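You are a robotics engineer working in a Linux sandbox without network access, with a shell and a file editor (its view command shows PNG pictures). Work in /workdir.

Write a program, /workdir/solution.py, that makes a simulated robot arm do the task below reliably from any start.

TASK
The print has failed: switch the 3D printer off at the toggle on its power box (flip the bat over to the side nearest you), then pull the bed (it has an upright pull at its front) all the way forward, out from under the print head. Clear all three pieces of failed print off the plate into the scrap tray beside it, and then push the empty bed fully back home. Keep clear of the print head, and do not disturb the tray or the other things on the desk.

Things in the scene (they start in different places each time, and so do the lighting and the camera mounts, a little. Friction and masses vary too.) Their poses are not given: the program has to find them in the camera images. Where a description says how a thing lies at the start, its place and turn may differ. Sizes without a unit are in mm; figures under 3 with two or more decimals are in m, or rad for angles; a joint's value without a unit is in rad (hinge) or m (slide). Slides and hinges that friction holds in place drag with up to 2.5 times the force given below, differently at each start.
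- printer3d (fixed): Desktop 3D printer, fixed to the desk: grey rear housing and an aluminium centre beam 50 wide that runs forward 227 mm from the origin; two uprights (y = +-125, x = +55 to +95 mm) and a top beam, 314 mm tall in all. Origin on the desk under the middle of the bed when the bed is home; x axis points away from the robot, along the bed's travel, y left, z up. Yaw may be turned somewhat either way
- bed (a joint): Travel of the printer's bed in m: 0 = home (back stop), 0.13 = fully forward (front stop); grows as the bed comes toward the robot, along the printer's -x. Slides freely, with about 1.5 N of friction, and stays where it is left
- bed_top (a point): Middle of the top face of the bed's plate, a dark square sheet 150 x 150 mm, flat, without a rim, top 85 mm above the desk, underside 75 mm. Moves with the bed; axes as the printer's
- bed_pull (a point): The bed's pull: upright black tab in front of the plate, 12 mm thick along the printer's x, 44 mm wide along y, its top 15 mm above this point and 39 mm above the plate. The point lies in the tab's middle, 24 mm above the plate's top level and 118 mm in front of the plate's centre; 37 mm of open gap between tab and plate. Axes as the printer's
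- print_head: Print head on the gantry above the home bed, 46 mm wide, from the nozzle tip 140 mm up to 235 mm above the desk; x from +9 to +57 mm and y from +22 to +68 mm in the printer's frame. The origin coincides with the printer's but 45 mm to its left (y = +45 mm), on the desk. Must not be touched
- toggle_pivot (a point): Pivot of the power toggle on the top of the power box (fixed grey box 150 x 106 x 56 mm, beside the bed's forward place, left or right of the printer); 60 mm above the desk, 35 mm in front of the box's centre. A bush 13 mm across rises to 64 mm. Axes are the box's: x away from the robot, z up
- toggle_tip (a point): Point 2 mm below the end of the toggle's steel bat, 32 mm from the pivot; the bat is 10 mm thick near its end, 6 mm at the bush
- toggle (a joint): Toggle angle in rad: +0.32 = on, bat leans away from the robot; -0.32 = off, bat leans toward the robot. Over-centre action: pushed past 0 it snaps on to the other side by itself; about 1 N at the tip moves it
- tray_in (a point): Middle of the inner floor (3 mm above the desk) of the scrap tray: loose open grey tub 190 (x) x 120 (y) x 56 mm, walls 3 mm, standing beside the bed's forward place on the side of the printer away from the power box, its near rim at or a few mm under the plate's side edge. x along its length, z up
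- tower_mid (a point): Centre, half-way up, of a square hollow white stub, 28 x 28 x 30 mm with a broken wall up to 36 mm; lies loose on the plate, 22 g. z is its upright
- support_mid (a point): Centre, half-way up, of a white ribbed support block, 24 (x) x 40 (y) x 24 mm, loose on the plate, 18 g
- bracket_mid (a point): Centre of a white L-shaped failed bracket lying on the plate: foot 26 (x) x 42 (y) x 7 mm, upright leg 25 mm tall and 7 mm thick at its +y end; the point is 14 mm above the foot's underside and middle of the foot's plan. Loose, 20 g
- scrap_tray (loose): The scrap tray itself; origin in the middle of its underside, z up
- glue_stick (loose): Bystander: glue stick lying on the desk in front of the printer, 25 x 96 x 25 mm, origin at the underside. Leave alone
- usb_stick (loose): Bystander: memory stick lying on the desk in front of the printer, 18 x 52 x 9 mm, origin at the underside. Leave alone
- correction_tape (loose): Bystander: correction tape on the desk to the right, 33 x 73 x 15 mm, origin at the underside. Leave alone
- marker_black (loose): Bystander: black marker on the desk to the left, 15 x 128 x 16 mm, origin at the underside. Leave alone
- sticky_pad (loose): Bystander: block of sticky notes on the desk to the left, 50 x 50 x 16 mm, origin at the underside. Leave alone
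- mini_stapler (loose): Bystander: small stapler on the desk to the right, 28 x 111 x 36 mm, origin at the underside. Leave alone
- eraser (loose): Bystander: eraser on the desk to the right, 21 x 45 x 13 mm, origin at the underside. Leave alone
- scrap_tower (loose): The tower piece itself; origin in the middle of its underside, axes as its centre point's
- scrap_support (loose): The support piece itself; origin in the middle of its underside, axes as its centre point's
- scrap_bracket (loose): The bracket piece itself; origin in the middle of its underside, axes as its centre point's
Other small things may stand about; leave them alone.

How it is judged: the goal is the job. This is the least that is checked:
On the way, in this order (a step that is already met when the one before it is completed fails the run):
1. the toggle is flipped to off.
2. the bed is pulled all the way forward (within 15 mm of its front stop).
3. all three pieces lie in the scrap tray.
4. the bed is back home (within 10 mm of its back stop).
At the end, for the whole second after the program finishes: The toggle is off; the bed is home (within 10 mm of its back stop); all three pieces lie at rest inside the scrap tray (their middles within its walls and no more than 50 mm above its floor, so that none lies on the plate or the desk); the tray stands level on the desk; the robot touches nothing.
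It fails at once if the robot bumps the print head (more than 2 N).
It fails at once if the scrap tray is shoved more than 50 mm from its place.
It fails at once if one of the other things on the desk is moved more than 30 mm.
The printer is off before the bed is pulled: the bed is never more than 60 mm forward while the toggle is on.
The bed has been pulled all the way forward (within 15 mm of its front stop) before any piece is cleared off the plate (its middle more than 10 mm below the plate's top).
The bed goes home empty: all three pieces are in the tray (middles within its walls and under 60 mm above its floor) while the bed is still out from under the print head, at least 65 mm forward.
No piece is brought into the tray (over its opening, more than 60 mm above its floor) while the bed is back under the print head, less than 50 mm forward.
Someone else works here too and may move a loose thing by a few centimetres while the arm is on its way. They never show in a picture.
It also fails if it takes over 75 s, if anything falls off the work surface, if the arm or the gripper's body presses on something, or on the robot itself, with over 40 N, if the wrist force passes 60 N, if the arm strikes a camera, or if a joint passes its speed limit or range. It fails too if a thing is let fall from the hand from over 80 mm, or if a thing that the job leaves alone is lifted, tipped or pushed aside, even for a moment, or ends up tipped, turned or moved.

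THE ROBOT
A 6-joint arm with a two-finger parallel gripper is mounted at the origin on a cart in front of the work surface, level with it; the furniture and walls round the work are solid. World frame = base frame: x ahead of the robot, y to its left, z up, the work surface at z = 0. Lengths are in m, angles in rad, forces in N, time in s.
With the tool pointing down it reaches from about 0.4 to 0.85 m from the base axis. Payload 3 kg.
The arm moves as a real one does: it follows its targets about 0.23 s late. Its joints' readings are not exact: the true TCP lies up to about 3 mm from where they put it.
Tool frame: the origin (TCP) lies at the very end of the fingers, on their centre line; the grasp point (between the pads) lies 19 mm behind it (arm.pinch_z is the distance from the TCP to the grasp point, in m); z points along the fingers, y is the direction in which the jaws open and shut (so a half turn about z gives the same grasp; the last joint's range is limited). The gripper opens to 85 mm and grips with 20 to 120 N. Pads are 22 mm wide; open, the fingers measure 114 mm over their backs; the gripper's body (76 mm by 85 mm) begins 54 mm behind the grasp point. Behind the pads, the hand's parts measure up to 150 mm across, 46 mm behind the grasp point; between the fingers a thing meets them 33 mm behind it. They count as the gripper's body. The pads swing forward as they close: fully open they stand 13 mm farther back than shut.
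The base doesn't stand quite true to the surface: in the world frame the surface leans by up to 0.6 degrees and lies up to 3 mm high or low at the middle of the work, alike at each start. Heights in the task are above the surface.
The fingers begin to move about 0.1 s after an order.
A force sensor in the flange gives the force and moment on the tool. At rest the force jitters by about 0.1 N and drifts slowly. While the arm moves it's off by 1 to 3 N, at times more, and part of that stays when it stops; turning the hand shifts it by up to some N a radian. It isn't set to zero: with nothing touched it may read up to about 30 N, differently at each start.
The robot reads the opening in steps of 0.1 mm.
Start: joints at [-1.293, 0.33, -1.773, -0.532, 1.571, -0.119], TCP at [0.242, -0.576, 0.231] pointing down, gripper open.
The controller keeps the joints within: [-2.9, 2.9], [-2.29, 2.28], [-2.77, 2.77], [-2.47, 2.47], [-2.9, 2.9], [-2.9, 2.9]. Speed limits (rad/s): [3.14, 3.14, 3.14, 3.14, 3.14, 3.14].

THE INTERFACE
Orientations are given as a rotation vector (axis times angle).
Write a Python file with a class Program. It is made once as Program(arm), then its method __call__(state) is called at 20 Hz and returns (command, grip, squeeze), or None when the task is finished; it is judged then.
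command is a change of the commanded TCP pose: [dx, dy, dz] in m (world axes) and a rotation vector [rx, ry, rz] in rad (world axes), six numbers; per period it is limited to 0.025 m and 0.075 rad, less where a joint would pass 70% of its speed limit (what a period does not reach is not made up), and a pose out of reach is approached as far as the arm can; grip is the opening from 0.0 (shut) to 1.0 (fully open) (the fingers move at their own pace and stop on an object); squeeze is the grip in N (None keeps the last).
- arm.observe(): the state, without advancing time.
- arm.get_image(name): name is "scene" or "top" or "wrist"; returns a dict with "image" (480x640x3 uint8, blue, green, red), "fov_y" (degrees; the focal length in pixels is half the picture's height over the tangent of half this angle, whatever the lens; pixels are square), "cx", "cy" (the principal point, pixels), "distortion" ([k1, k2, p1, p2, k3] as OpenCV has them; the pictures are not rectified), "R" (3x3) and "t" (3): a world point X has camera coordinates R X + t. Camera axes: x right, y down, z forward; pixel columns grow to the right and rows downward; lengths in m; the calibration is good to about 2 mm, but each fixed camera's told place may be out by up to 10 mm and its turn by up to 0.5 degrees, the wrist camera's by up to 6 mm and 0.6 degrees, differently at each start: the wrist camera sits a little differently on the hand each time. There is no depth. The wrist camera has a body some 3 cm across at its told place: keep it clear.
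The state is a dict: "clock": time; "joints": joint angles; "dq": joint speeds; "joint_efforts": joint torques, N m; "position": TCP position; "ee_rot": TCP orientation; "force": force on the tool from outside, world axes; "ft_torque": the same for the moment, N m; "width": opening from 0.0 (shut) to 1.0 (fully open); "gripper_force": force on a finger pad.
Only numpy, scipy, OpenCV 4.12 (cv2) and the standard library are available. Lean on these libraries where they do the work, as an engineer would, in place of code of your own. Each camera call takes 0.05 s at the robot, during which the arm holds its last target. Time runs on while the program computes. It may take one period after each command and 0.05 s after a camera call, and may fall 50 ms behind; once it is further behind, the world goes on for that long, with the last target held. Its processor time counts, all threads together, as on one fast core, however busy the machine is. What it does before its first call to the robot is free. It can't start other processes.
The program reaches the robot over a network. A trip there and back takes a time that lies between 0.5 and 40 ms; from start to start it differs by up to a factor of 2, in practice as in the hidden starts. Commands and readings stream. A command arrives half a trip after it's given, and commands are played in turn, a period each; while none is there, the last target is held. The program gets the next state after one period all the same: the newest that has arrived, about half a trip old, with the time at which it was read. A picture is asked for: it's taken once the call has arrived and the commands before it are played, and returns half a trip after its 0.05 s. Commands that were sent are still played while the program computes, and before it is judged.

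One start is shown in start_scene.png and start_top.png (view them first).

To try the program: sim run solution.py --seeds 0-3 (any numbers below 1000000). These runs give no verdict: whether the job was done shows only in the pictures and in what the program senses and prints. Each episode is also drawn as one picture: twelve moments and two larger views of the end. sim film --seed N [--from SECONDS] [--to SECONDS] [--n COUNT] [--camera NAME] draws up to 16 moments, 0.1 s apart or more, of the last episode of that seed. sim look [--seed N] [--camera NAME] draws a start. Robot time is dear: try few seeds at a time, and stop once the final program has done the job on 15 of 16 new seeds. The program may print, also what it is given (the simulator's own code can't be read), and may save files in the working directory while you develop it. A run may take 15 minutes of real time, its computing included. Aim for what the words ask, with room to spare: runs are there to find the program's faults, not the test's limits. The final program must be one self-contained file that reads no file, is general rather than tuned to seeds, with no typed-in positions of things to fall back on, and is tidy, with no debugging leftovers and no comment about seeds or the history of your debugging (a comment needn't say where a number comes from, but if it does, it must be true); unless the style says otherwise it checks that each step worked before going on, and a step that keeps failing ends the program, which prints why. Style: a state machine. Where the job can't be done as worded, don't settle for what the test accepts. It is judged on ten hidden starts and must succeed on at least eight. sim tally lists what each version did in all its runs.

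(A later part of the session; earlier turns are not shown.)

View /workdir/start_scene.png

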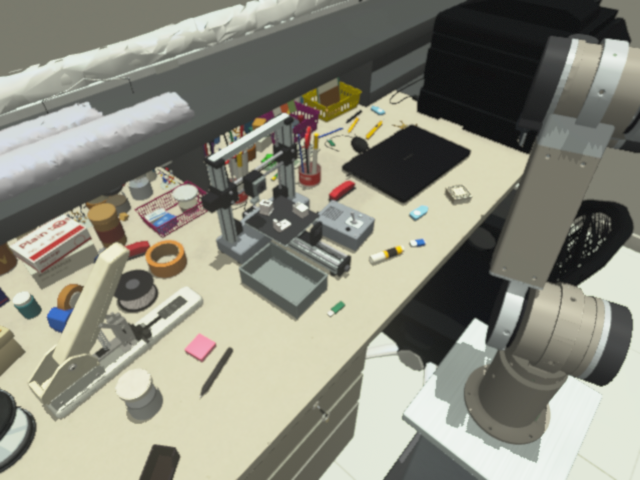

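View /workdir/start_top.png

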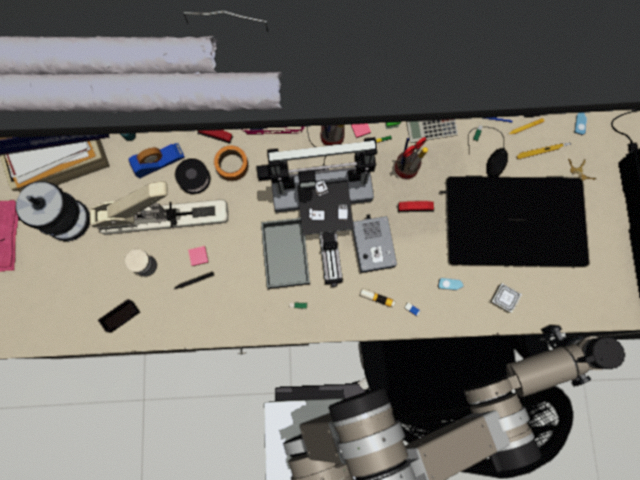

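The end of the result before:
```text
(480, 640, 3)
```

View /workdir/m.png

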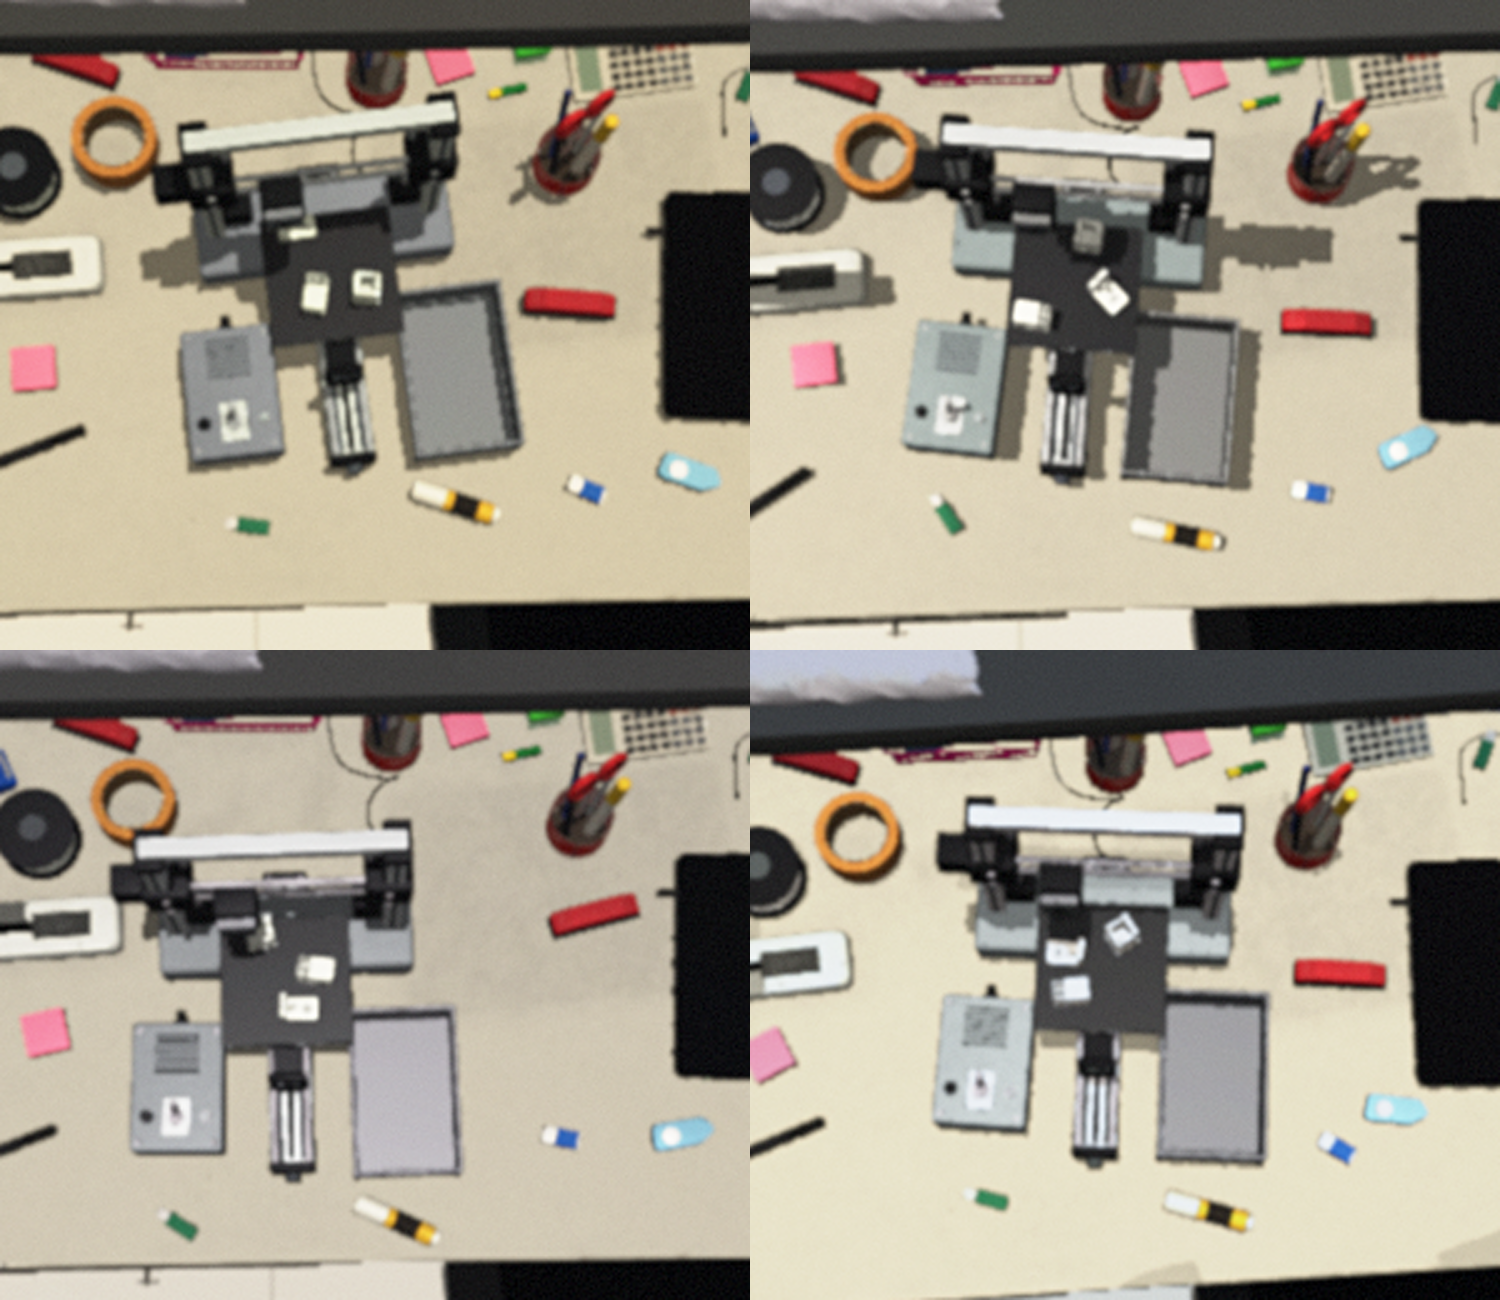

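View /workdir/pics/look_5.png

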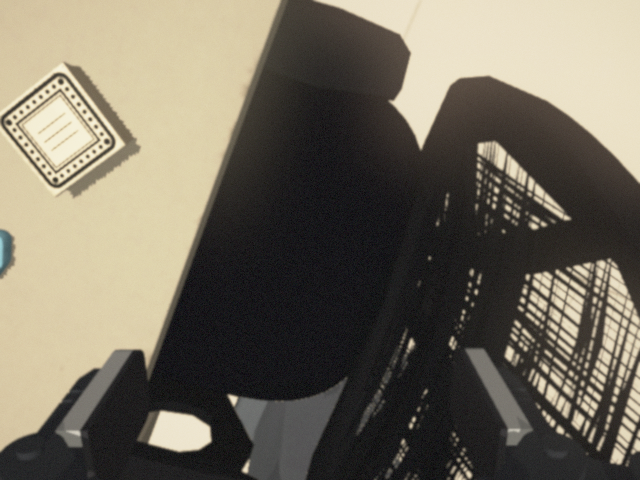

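```bash
cd /workdir; cat > p1.py <<'E'
import numpy as np, pickle, cv2, time
from scipy.spatial.transform import Rotation as Ro
def down(yaw): return Ro.from_euler('z',yaw)*Ro.from_euler('x',np.pi)
class Program:
    def __init__(s,arm): s.arm=arm; s.g=None; s.log=[]
    def __call__(s,st):
        s.st=st
        if s.g is None:
            s.p=np.array(st['position']); s.r=Ro.from_rotvec(st['ee_rot']); s.g=s.run()
        return next(s.g,None)
    def move(s,p,yaw):
        p=np.array(p); d=p-s.p; w=(down(yaw)*s.r.inv()).as_rotvec()
        n=int(max(np.linalg.norm(d)/.012,np.linalg.norm(w)/.04,8))
        u=np.diff((1-np.cos(np.linspace(0,np.pi,n+1)))/2)
        for k in u: yield np.r_[d*k,w*k],1.,20
        s.p=p; s.r=down(yaw)
        for k in range(14):
            yield np.zeros(6),1.,20
            if k%3==1: print(k,np.round((s.st['position']-p)*1e3,2),end=' ')
        print(s.st['clock'],s.st['joints'].round(2),s.st['force'].round(1))
    def snap(s,n):
        im=s.arm.get_image(n); im['name']=n; im['st']=s.arm.observe(); s.log.append(im)
    def run(s):
        for n in ['top','scene','wrist']: s.snap(n)
        yield from s.move([.43,-.1,.28],-1.57); s.snap('wrist')
        yield from s.move([.48,.1,.28],-1.57); s.snap('wrist'); s.snap('scene');s.snap('top')
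        yield from s.move([.46,.0,.28],0); s.snap('wrist')
        yield from s.move([.48,-.05,.28],1.57); s.snap('wrist')
        yield from s.move([.48,-.12,.18],1.57); s.snap('wrist')
        yield from s.move([.48,.12,.18],1.57); s.snap('wrist')
        pickle.dump(s.log,open('d/a_%.4f.pkl'%s.log[0]['fov_y'],'wb')); print(s.log[0]['fov_y'])
E
sim run p1.py --seeds 0-2; ls d
python3 -c "
import pickle,glob,cv2,numpy as np
from scipy.spatial.transform import Rotation as Ro
for i,f in enumerate(sorted(glob.glob('d/a_*'))):
    L=pickle.load(open(f,'rb')); a=[x['image'] for x in L[3:]]+[L[0]['image']]
    cv2.imwrite(f'm{i}.png',np.vstack([np.hstack(a[k:k+3]) for k in (0,3,6)]))
    for im in L:
      if im['name']=='wrist':
        st=im['st'];Rt=Ro.from_rotvec(st['ee_rot']).as_matrix();R=im['R'];c=-R.T@im['t']
        print(im['fov_y'],(Rt.T@(c-st['position'])).round(4),Ro.from_matrix(Rt.T@R.T).as_rotvec().round(4))
"
```

```text
seed 0: ran (14.57 s)
  peaks (forces smoothed over 0.04 s; joint_speed as a share of its limit): {'wrist_N': 1.72, 'joint_speed': 0.45}
  printed:
    1 [-4.56 -9.24 -2.17] 4 [-1.53 -2.61  0.48] 7 [-0.39 -0.67  1.75] 10 [-0.02 -0.15  1.14] 13 [ 0.13 -0.02  0.79] 2.9833 [-0.4  -0.25 -2.21 -0.39  1.57  1.17] [  6.1   6.9 -13. ]
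    1 [ -6.26 -21.44  -1.39] 4 [-2.43 -6.41 -0.71] 7 [-0.89 -1.92 -0.09] 10 [-0.3  -0.72  0.24] 13 [-0.06 -0.4   0.4 ] 4.6 [ 0.05 -0.1  -2.09 -0.42  1.57  1.62] [  5.8   6.7 -13.2]
    1 [5.89 4.78 3.91] 4 [3.52 2.38 2.4 ] 7 [1.73 0.69 1.52] 10 [ 0.87 -0.13  1.11] 13 [ 0.45 -0.43  0.87] 7.4417 [-0.16 -0.19 -2.16 -0.41  1.57 -0.16] [ -0.8   5.5 -13.4]
    1 [-6.01  2.1  -2.81] 4 [-3.18  0.66 -1.  ] 7 [-1.43  0.29 -0.29] 10 [-0.62  0.01  0.07] 13 [-0.23 -0.1   0.28] 10.1583 [-0.26 -0.12 -2.11 -0.42  1.57 -1.83] [ -0.   -1.2 -12.7]
    1 [ 5.04 14.05 27.02] 4 [ 3.97  2.86 10.81] 7 [2.12 0.16 4.4 ] 10 [ 1.08 -0.27  2.07] 13 [ 0.59 -0.27  1.2 ] 11.425 [-0.4   0.11 -2.27 -0.81  1.57 -1.97] [  0.1  -1.8 -13.2]
    1 [ -1.97 -21.4   -1.74] 4 [-0.84 -7.29 -0.3 ] 7 [ 0.17 -2.39  0.71] 10 [ 0.27 -0.87  0.77] 13 [ 0.19 -0.4   0.65] 13.1917 [ 0.09  0.11 -2.27 -0.81  1.57 -1.48] [  0.5  -2.  -12.8]
    45.48041242108077
seed 1: ran (14.53 s)
  peaks (forces smoothed over 0.04 s; joint_speed as a share of its limit): {'wrist_N': 1.72, 'joint_speed': 0.45}
  printed:
    1 [-4.33 -8.65 -2.01] 4 [-1.43 -2.43  0.6 ] 7 [-0.35 -0.62  1.78] 10 [-0.01 -0.14  1.14] 13 [ 0.14 -0.02  0.79] 2.9833 [-0.4  -0.25 -2.21 -0.39  1.57  1.17] [-1.  -7.9 -3.5]
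    1 [ -5.99 -20.13  -1.4 ] 4 [-2.3  -5.98 -0.65] 7 [-0.85 -1.81 -0.06] 10 [-0.29 -0.7   0.26] 13 [-0.06 -0.4   0.42] 4.5917 [ 0.05 -0.1  -2.09 -0.42  1.57  1.62] [-0.7 -8.5 -4.2]
    1 [5.86 4.63 3.91] 4 [3.37 2.26 2.32] 7 [1.66 0.62 1.5 ] 10 [ 0.83 -0.16  1.1 ] 13 [ 0.43 -0.45  0.87] 7.425 [-0.16 -0.19 -2.16 -0.41  1.57 -0.16] [ 2.  -3.9 -3. ]
    1 [-5.97  2.02 -2.79] 4 [-3.03  0.68 -0.92] 7 [-1.37  0.25 -0.25] 10 [-0.59 -0.01  0.09] 13 [-0.22 -0.11  0.3 ] 10.1417 [-0.26 -0.12 -2.11 -0.42  1.57 -1.83] [-2.1 -1.5 -3.4]
    1 [ 4.97 13.09 25.63] 4 [ 3.88  2.54 10.32] 7 [2.03 0.09 4.21] 10 [ 1.04 -0.28  2.01] 13 [ 0.56 -0.28  1.18] 11.4083 [-0.4   0.11 -2.27 -0.81  1.57 -1.97] [-1.2 -1.3 -3.1]
    1 [ -2.   -20.23  -1.72] 4 [-0.77 -6.85 -0.22] 7 [ 0.2  -2.26  0.75] 10 [ 0.23 -0.84  0.74] 13 [ 0.17 -0.4   0.65] 13.1667 [ 0.09  0.11 -2.27 -0.81  1.57 -1.48] [-2.  -1.6 -2.9]
    45.48041242108077
seed 2: ran (14.57 s)
  peaks (forces smoothed over 0.04 s; joint_speed as a share of its limit): {'wrist_N': 1.73, 'joint_speed': 0.45}
  printed:
    1 [-4.57 -9.25 -2.17] 4 [-1.54 -2.62  0.48] 7 [-0.41 -0.68  1.76] 10 [-0.02 -0.16  1.16] 13 [ 0.13 -0.03  0.8 ] 2.9917 [-0.4  -0.25 -2.21 -0.39  1.57  1.17] [ -0.3  -3.8 -11.5]
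    1 [ -6.26 -21.44  -1.39] 4 [-2.45 -6.41 -0.71] 7 [-0.9  -1.91 -0.08] 10 [-0.31 -0.73  0.24] 13 [-0.07 -0.4   0.4 ] 4.6083 [ 0.05 -0.1  -2.09 -0.42  1.57  1.62] [ -0.1  -3.3 -10.4]
    1 [5.89 4.78 3.92] 4 [3.51 2.37 2.4 ] 7 [1.72 0.69 1.52] 10 [ 0.86 -0.14  1.12] 13 [ 0.44 -0.44  0.88] 7.4583 [-0.16 -0.19 -2.16 -0.41  1.57 -0.16] [ -0.5  -0.5 -11. ]
    1 [-6.01  2.08 -2.8 ] 4 [-3.19  0.64 -0.98] 7 [-1.44  0.27 -0.28] 10 [-0.62  0.    0.07] 13 [-0.23 -0.11  0.3 ] 10.175 [-0.26 -0.12 -2.11 -0.42  1.57 -1.83] [ -2.4  -1.2 -11.9]
    1 [ 5.03 14.05 27.03] 4 [ 3.95  2.85 10.82] 7 [2.11 0.15 4.4 ] 10 [ 1.07 -0.27  2.07] 13 [ 0.58 -0.28  1.21] 11.4333 [-0.4   0.11 -2.27 -0.81  1.57 -1.97] [ -2.5  -1.2 -10.3]
    1 [ -1.98 -21.4   -1.74] 4 [-0.85 -7.3  -0.29] 7 [ 0.16 -2.4   0.71] 10 [ 0.26 -0.88  0.78] 13 [ 0.17 -0.41  0.65] 13.2 [ 0.09  0.11 -2.27 -0.81  1.57 -1.48] [ -2.4  -1.8 -11.3]
    45.48041242108077
seed 0 drawn, picture: /workdir/pics/film_4_0.png
seed 1 drawn, picture: /workdir/pics/film_4_1.png
seed 2 drawn, picture: /workdir/pics/film_4_2.png
3 run
a_45.4804.pkl
49.05791330175952 [ 0.0794  0.0011 -0.1421] [-0.2451 -0.2463  1.5558]
49.05791330175952 [ 0.0794  0.0011 -0.1422] [-0.245  -0.2464  1.5558]
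49.05791330175952 [ 0.0795  0.0011 -0.1421] [-0.2453 -0.2462  1.5558]
49.05791330175952 [ 0.0795  0.001  -0.1422] [-0.245  -0.2461  1.5558]
49.05791330175952 [ 0.0794  0.001  -0.1421] [-0.245  -0.2464  1.5558]
49.05791330175952 [ 0.0794  0.0012 -0.1422] [-0.2454 -0.2462  1.5558]
49.05791330175952 [ 0.0793  0.0011 -0.1421] [-0.2453 -0.2462  1.5559]
```

View /workdir/m0.png

View /workdir/pics/film_4_2.png

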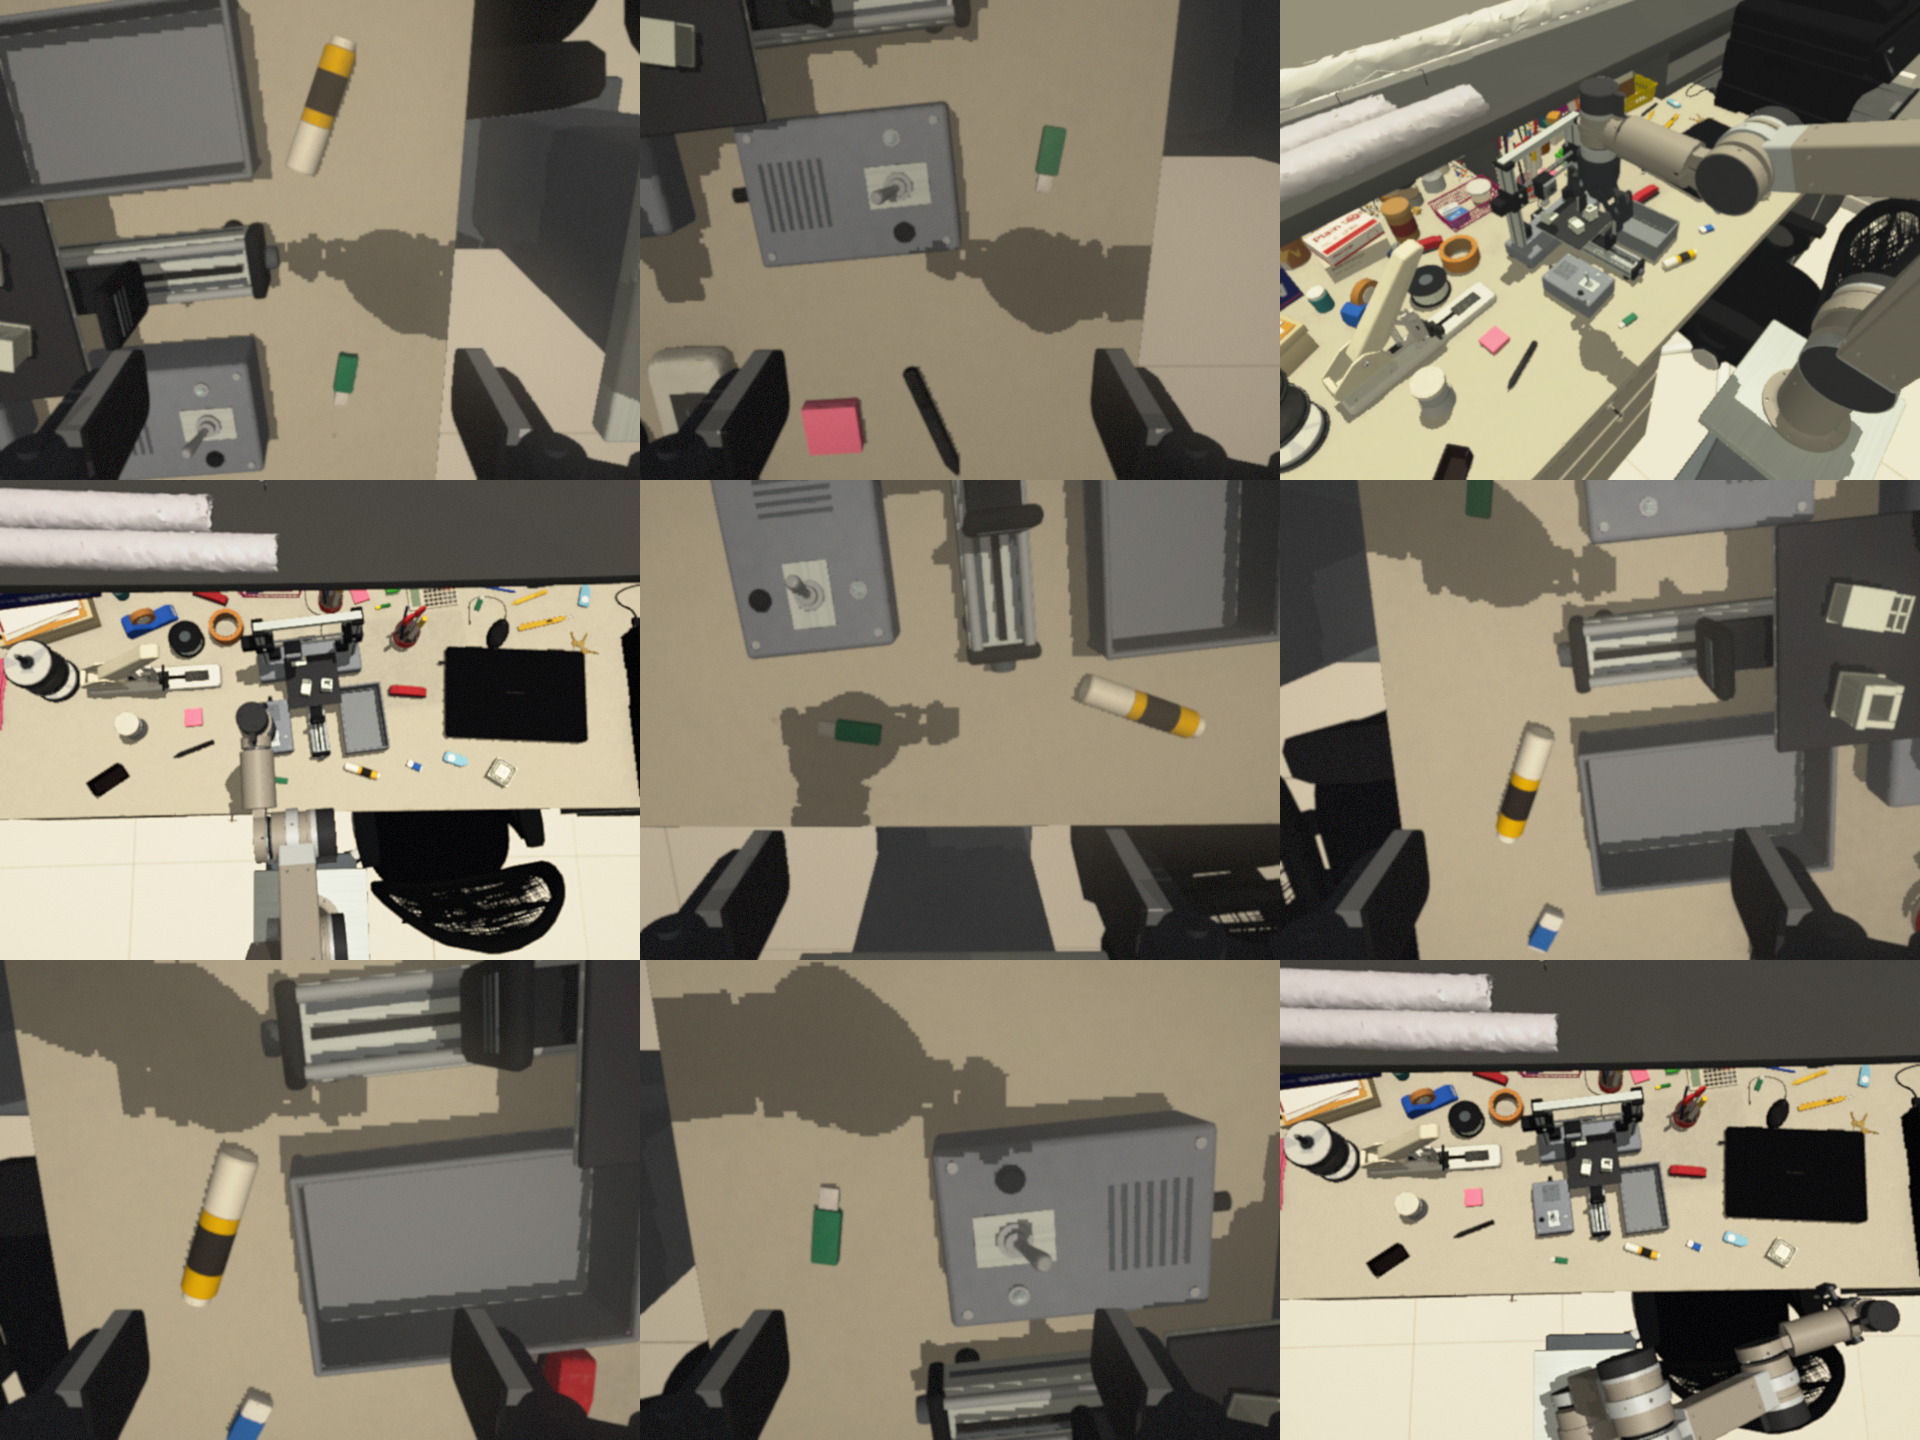

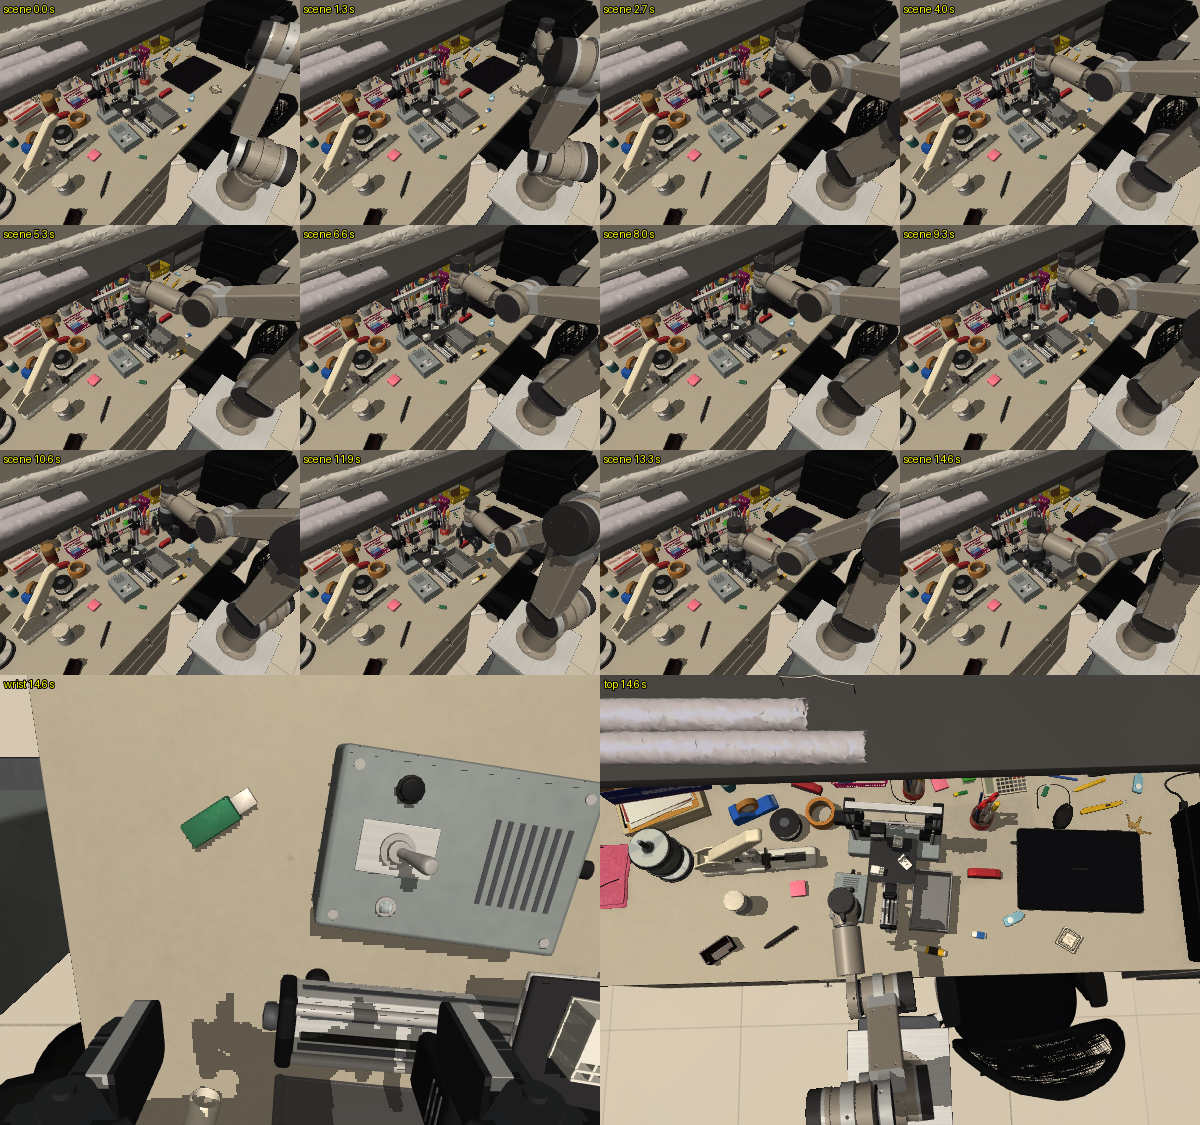

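```bash
cd /workdir; cat > p2.py <<'E'
import pickle,numpy as np
class Program:
    def __init__(s,arm): s.arm=arm
    def __call__(s,st):
        L=[]
        for n in ['top','wrist']:
            im=s.arm.get_image(n); im['name']=n; im['st']=s.arm.observe(); L.append(im)
        k='%06d'%(abs(L[0]['t'][1])*1e6); print(k)
        pickle.dump(L,open('d/t_%s.pkl'%k,'wb'))
E
sim run p2.py --seeds 0-15 | grep -E "^seed.*ran|^    [0-9]" | paste - - 
cat > t1.py <<'E'
import pickle,cv2,numpy as np
from scipy.spatial.transform import Rotation as Ro
L=pickle.load(open('d/a_45.4804.pkl','rb'))
def proj(im,X):
    f=240/np.tan(np.radians(im['fov_y']/2));K=np.array([[f,0,im['cx']],[0,f,im['cy']],[0,0,1]])
    return cv2.projectPoints(np.array(X,float).reshape(-1,3),cv2.Rodrigues(im['R'])[0],im['t'],K,im['distortion'])[0].reshape(-1,2)
im=L[-1];st=im['st'];Rt=Ro.from_rotvec(st['ee_rot'])
mx=np.mean([x['image'] for x in L if x['name']=='wrist'],0)
o=cv2.resize((255*(mx/255)**.6).astype('u1'),None,fx=3,fy=3,interpolation=cv2.INTER_CUBIC)
for s in (1,-1):
  for p in [(11,42.5,-13),(-11,42.5,-13),(11,42.5,-50),(-11,42.5,-50),(11,50,-13),(-11,42.5,-30)]:
    u=proj(im,Rt.apply(np.array(p)*[1,s,1]/1e3)+st['position'])[0]; cv2.circle(o,tuple((u*3+1).astype(int)),3,(0,0,255),-1)
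def rect(im,c,z,h,r):
    g=np.arange(-h,h,r);Y,X=np.meshgrid(c[1]-g,c[0]-g)
    u=proj(im,np.dstack([X,Y,X*0+z])).reshape(len(g),len(g),2).astype('f4');return cv2.remap(im['image'],u,None,cv2.INTER_CUBIC)[:640,:640]
cv2.imwrite('m.png',np.vstack([o[960:],np.hstack([rect(im,(.53,.12),.056,.096,.0003),rect(L[0],(.63,0),.085,.32,.001),rect(L[0],(.63,0),.314,.32,.001)]),
 np.hstack([cv2.resize(L[-3]['image'][40:280,400:640],(640,640),interpolation=2),rect(L[-3],(.55,-.06),.124,.096,.0003),rect(L[-2],(.53,-.16),.056,.128,.0004)])]))
E
python3 t1.py
```

View /workdir/m.png

```text
seed 0: ran (1.42 s)	    575202
seed 1: ran (1.42 s)	    537472
seed 2: ran (1.43 s)	    562773
seed 3: ran (1.43 s)	    555787
seed 4: ran (1.42 s)	    572744
seed 5: ran (1.43 s)	    563982
seed 6: ran (1.42 s)	    550272
seed 7: ran (1.42 s)	    555323
seed 8: ran (1.43 s)	    567332
seed 9: ran (1.42 s)	    568707
seed 10: ran (1.42 s)	    558312
seed 11: ran (1.42 s)	    566296
seed 12: ran (1.43 s)	    563641
seed 13: ran (1.42 s)	    555356
seed 14: ran (1.42 s)	    574009
seed 15: ran (1.42 s)	    558878
```

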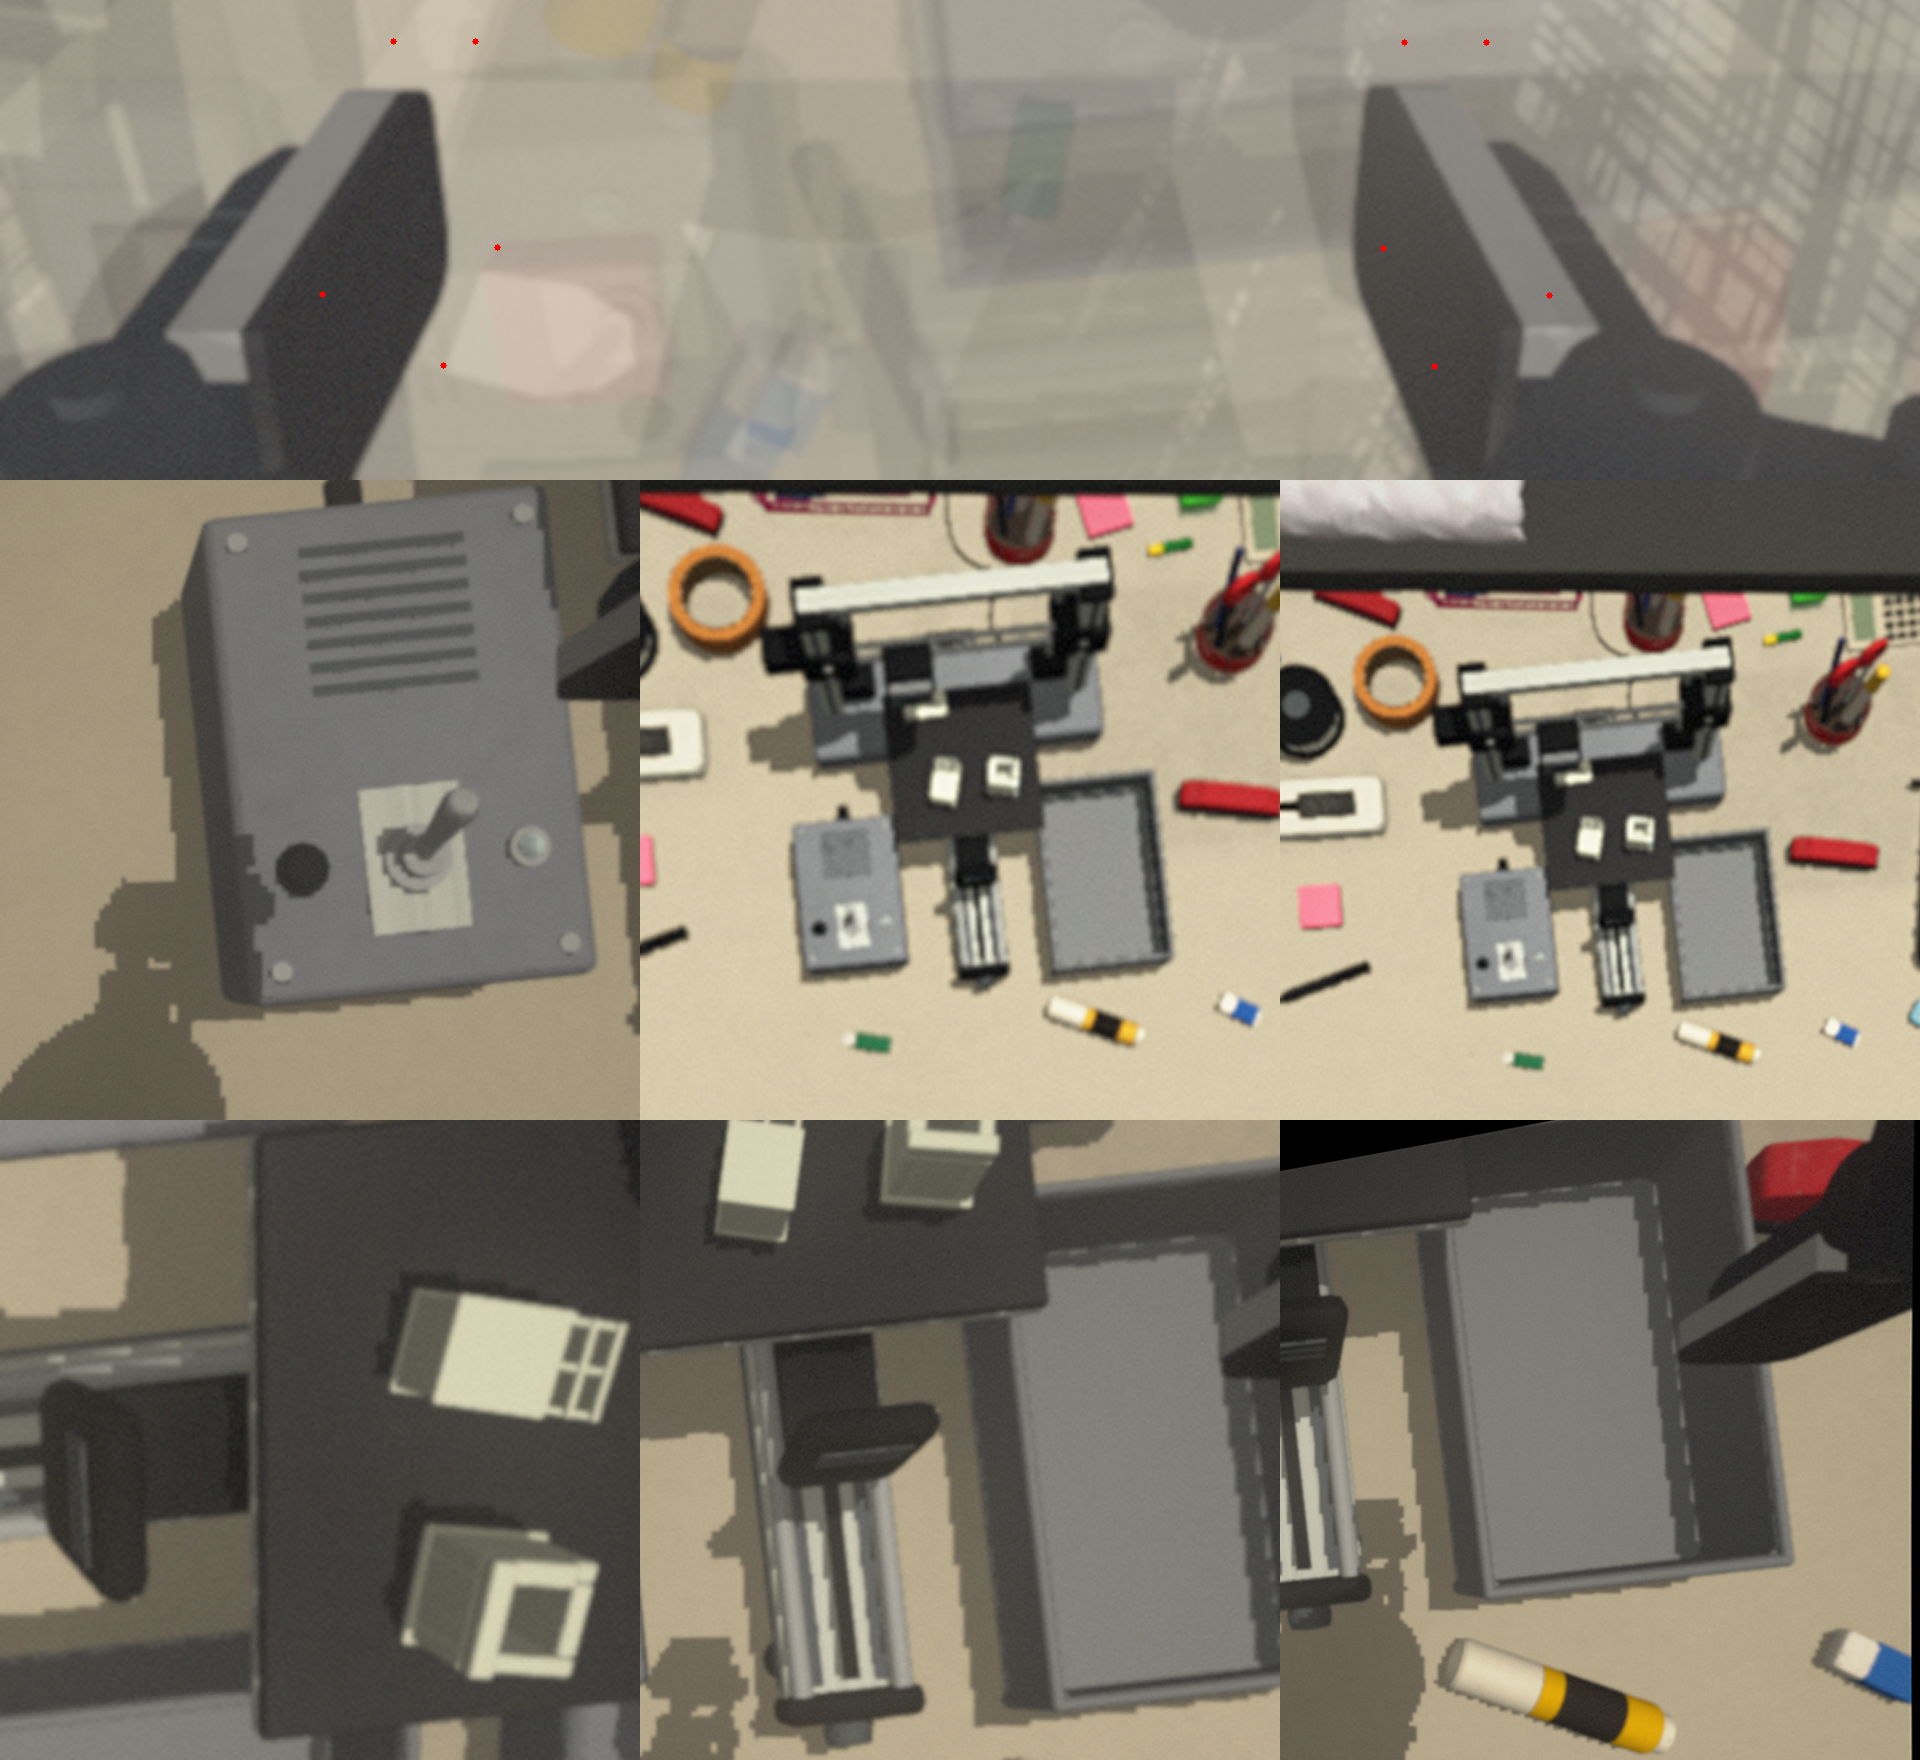

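```bash
cd /workdir; cat > a_core.py <<'E'
"""Clear a failed print: switch the printer off, pull the bed out, bin the pieces, push the bed home.

The top camera gives the rough layout. Everything the hand touches is then measured with the wrist
camera, whose mounting error is first taken out by finding the finger pads in its pictures.

Shapes are written in mm and used in m. The pose of a thing is (x, y, z, yaw) in the world.
"""
import cv2
import numpy as np
from scipy.optimize import least_squares
from scipy.spatial.transform import Rotation

MM = 1e-3


# ---------------------------------------------------------------- geometry

def wrap(angle):
    return (angle + np.pi) % (2 * np.pi) - np.pi


def turn(yaw):
    c, s = np.cos(yaw), np.sin(yaw)
    return np.array([[c, -s, 0], [s, c, 0], [0, 0, 1]])


def to_world(pose, points):
    return np.asarray(points) @ turn(pose[3]).T + pose[:3]


def to_local(pose, points):
    return (np.asarray(points) - pose[:3]) @ turn(pose[3])


def shifted(pose, x=0.0, y=0.0, z=0.0, yaw=0.0):
    """The pose moved along its own axes."""
    return np.append(to_world(pose, [x, y, z]), pose[3] + yaw)


def spread(half, step):
    """Values from -half to +half, zero among them."""
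    n = int(round(half / step))
    return np.arange(-n, n + 1) * step


# ---------------------------------------------------------------- edge models

BRIGHT, DARK, EITHER = 1, -1, 0


def line(a, b, tone=EITHER):
    """One edge; the tone is that of its left side, going from a to b, as the camera sees it."""
    return [(np.array(a, float), np.array(b, float), tone)]


def outline(corners, tone=EITHER):
    """The edges of an anticlockwise polygon; the tone is that of its inside."""
    return [e for a, b in zip(corners, np.roll(corners, -1, 0)) for e in line(a, b, tone)]


def rectangle(x0, x1, y0, y1, z, tone=EITHER):
    return outline([(x0, y0, z), (x1, y0, z), (x1, y1, z), (x0, y1, z)], tone)


def disc(x, y, z, radius, tone):
    angles = np.linspace(0, 2 * np.pi, 12, endpoint=False)
    return outline([(x + radius * np.cos(a), y + radius * np.sin(a), z) for a in angles], tone)


class Edges:
    """Points sampled along edges, each with its edge's direction and tone."""

    def __init__(self, edges, spacing):
        rows = []
        for a, b, tone in edges:
            length = np.linalg.norm(b - a)
            n = max(1, round(length / spacing))
            rows += [np.r_[(a + (b - a) * (k + 0.5) / n) * MM, (b - a) / length, tone] for k in range(n)]
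        rows = np.array(rows)
        self.points, self.directions, self.tones = rows[:, :3], rows[:, 3:6], rows[:, 6]


# ---------------------------------------------------------------- pictures and edge fitting

class View:
    """An undistorted picture with its camera model."""

    def __init__(self, shot):
        focal = shot["image"].shape[0] / 2 / np.tan(np.radians(shot["fov_y"]) / 2)
        self.K = np.array([[focal, 0, shot["cx"]], [0, focal, shot["cy"]], [0, 0, 1]])
        self.R = np.array(shot["R"])
        self.centre = -self.R.T @ shot["t"]
        grey = cv2.cvtColor(shot["image"], cv2.COLOR_BGR2GRAY).astype(np.float32)
        maps = cv2.initUndistortRectifyMap(self.K, np.array(shot["distortion"]), None, self.K,
                                           grey.shape[::-1], cv2.CV_32FC1)
        self.grey = cv2.remap(grey, *maps, cv2.INTER_LINEAR, borderMode=cv2.BORDER_REPLICATE)
        self._slopes = {}

    def project(self, points):
        p = (points - self.centre) @ (self.K @ self.R).T
        return p[..., :2] / p[..., 2:]

    def on_plane(self, pixels, z):
        """Where the pixels' rays meet the level plane at height z."""
        rays = np.c_[pixels, np.ones(len(pixels))] @ np.linalg.inv(self.K @ self.R).T
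        return self.centre + rays * (z - self.centre[2]) / rays[:, 2:]

    def pixels_per_metre(self, point):
        return self.K[0, 0] / np.linalg.norm(point - self.centre)

    def edge_pixels(self, edges, pose):
        """The pixels of an edge model and the unit normals that point to the edges' left."""
        pixels = self.project(to_world(pose, edges.points))
        along = self.project(to_world(pose, edges.points + MM * edges.directions)) - pixels
        along /= np.linalg.norm(along, axis=1, keepdims=True) + 1e-9
        return pixels, np.c_[along[:, 1], -along[:, 0]]

    def contrast(self, pixels, normals, tones, blur):
        """The step in log brightness at rows of edge pixels, positive where it has the expected tone."""
        if blur not in self._slopes:
            smooth = cv2.GaussianBlur(np.log(self.grey + 12), (0, 0), blur)
            gain = np.sqrt(2 * np.pi * (blur ** 2 + 1)) / 8
            self._slopes[blur] = cv2.merge([cv2.Sobel(smooth, -1, *d, scale=gain) for d in ((1, 0), (0, 1))])
        slope = cv2.remap(self._slopes[blur], pixels.astype(np.float32), None, cv2.INTER_LINEAR)
        step = slope[..., 0] * normals[:, 0] + slope[..., 1] * normals[:, 1]
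        return np.where(tones == EITHER, np.abs(step), step * tones)


def search(view, edges, guess, reach, yaw_reach, step):
    """Grid search over place and yaw, along the guess's axes. Returns the best pose and its score (at most 1)."""
    blur = max(1, round(0.6 * step * view.pixels_per_metre(guess[:3])))
    radius = np.linalg.norm(edges.points[:, :2], axis=1).mean()
    grid = np.stack(np.meshgrid(spread(reach[0], step), spread(reach[1], step), 0), -1).reshape(-1, 3)
    shifts = grid @ turn(guess[3]).T
    best = (guess, -np.inf)
    for yaw in spread(yaw_reach, step / radius):
        pose = shifted(guess, yaw=yaw)
        _, normals = view.edge_pixels(edges, pose)
        pixels = view.project(to_world(pose, edges.points) + shifts[:, None])
        scores = np.tanh(view.contrast(pixels, normals, edges.tones, blur) / 0.3).mean(1)
        k = scores.argmax()
        if scores[k] > best[1]:
            best = (pose + np.append(shifts[k], 0), scores[k])
    return best


def refine(view, edges, guess, free=(0, 1, 3), reaches=(7, 4, 2)):
    """Snap an edge model to the picture. Returns the pose and the share of visible points that lie on an edge."""
    pose, free = np.array(guess, float), list(free)
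    for reach in reaches:
        pixels, normals = view.edge_pixels(edges, pose)
        offsets = spread(reach, 0.25)
        steps = view.contrast(pixels + offsets[:, None, None] * normals, normals, edges.tones, 1)
        peak = steps.argmax(0)
        visible = np.all((pixels > 8) & (pixels < np.array(view.grey.shape[::-1]) - 8), axis=1)
        found = visible & (steps.max(0) > 0.08) & (peak > 0) & (peak < len(offsets) - 1)
        if found.sum() < 12:
            return pose, 0.0
        targets = (pixels + offsets[peak, None] * normals)[found]

        def misfit(values):
            trial = pose.copy()
            trial[free] = values
            return ((view.project(to_world(trial, edges.points[found])) - targets) * normals[found]).sum(1)

        fit = least_squares(misfit, pose[free], loss="soft_l1", f_scale=0.5, x_scale=MM, max_nfev=15)
        pose[free] = fit.x
    return pose, (np.abs(fit.fun) < 1.5).sum() / visible.sum()
E
cat > t2.py <<'E'
from a_core import *
import pickle,glob
np.set_printoptions(precision=2,suppress=True,linewidth=150)
L=pickle.load(open('d/a_45.4804.pkl','rb'))
W=[x for x in L if x['name']=='wrist'][1:]
V=[View(x) for x in W]; RT=[Rotation.from_rotvec(x['st']['ee_rot']).as_matrix() for x in W]
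sift=cv2.SIFT_create(contrastThreshold=.015)
m=np.full((480,640),255,'u1');m[335:,:170]=0;m[335:,435:]=0
F=[sift.detectAndCompute(v.grey.astype('u1'),m) for v in V]
M=[]
for i in range(len(V)):
  for j in range(i):
    for a,b in cv2.BFMatcher().knnMatch(F[i][1],F[j][1],k=2):
      if a.distance<.7*b.distance: M.append((i,j,*F[i][0][a.queryIdx].pt,*F[j][0][a.trainIdx].pt))
M=np.array(M);I=M[:,0].astype(int);J=M[:,1].astype(int);RT=np.array(RT);C=np.array([v.centre for v in V]);R=np.array([v.R for v in V]);Ki=np.linalg.inv(V[0].K)
def rays(p,I,u):
    d=Rotation.from_rotvec(p[3:]).apply(np.c_[u,np.ones(len(u))]@Ki.T); return C[I]+RT[I]@p[:3],np.einsum('nji,nj->ni',R[I],d)
def res(p,k):
    c,d=rays(p,I,M[:,2:4]);e,f=rays(p,J,M[:,4:]);n=np.cross(d,f);return (((c-e)*n).sum(1)/np.linalg.norm(n,axis=1)*1e3)[k]
p=np.zeros(6);k=abs(res(p,slice(None)))<20
for fs in (3,1,.4): p=least_squares(res,p,args=(k,),loss='cauchy',f_scale=fs,x_scale=1e-3).x
print(len(M),k.sum(),(abs(res(p,k))<.6).sum(),p[:3]*1e3,np.degrees(p[3:]))
# pad features under BA calibration
v=V[-1]
def bp(u,y):
    u=(np.array(u,float)+[0,960]-1)/3; u=cv2.undistortPoints(u[None,None],v.K,W[0]['distortion'],P=v.K)[0]
    c,d=rays(p,np.array([5]),u);c=RT[5].T@(c[0]-W[5]['st']['position']);d=RT[5].T@d[0];return (c+d*(y-c[1])/d[1])*1e3
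for u in [(428,92),(398,90),(245,332),(447,240),(443,290),(355,478)]: print(bp(u,-.0425))
for u in [(1368,88),(1395,87),(1522,326),(1353,230),(1358,290),(1435,478)]: print(bp(u,.0425))
o=[]
for i,v in enumerate(V):
    v.centre=v.centre+RT[i]@p[:3]; v.R=Rotation.from_rotvec(p[3:]).as_matrix().T@v.R
B=Edges(sum([disc(x,y,57,3.2,BRIGHT) for x in(-66,66) for y in (-44,44)],[])+rectangle(-57,-13,-15,15,56.5,BRIGHT)+disc(-35,34,60,8,DARK),3)
for i in (1,2,5):
    q,s=search(V[i],B,np.array([.545,.1,0,.1]),(.02,.02),.1,.002); q,s=refine(V[i],B,q,(0,1,2,3));print(q*1e3,s)
    g=np.arange(-.08,.08,.00025);Y,X=np.meshgrid(-g,-g)
    o.append(cv2.remap(V[i].grey,V[i].project(to_world(q,np.dstack([X,Y,X*0+.056]))).astype('f4'),None,2)*1.5)
cv2.imwrite('m.png',np.hstack(o))
E
python3 t2.py
```

View /workdir/m.png

```text
610 363 162 [-4.45 -0.99 83.44] [1.01 0.65 0.76]
[ 10.97 -42.5   59.67]
[ 14.7  -42.5   53.14]
[ 14.21 -42.5   23.55]
[ -3.48 -42.5   59.93]
[ -6.82 -42.5   57.53]
[ -7.14 -42.5   35.46]
[-1.   42.5  79.96]
[ 3.56 42.5  71.73]
[ 2.12 42.5  38.35]
[-17.95  42.5   81.21]
[-22.81  42.5   77.92]
[-23.43  42.5   52.03]
[546.8   89.01   1.15 223.57] 0.22727272727272727
[549.43  77.49   6.47  90.68] 0.3372093023255814
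[542.83  85.32  -4.58  86.35] 0.2967032967032967
[ WARN:0@0.704] global loadsave.cpp:1063 imwrite_ Unsupported depth image for selected encoder is fallbacked to CV_8U.
```

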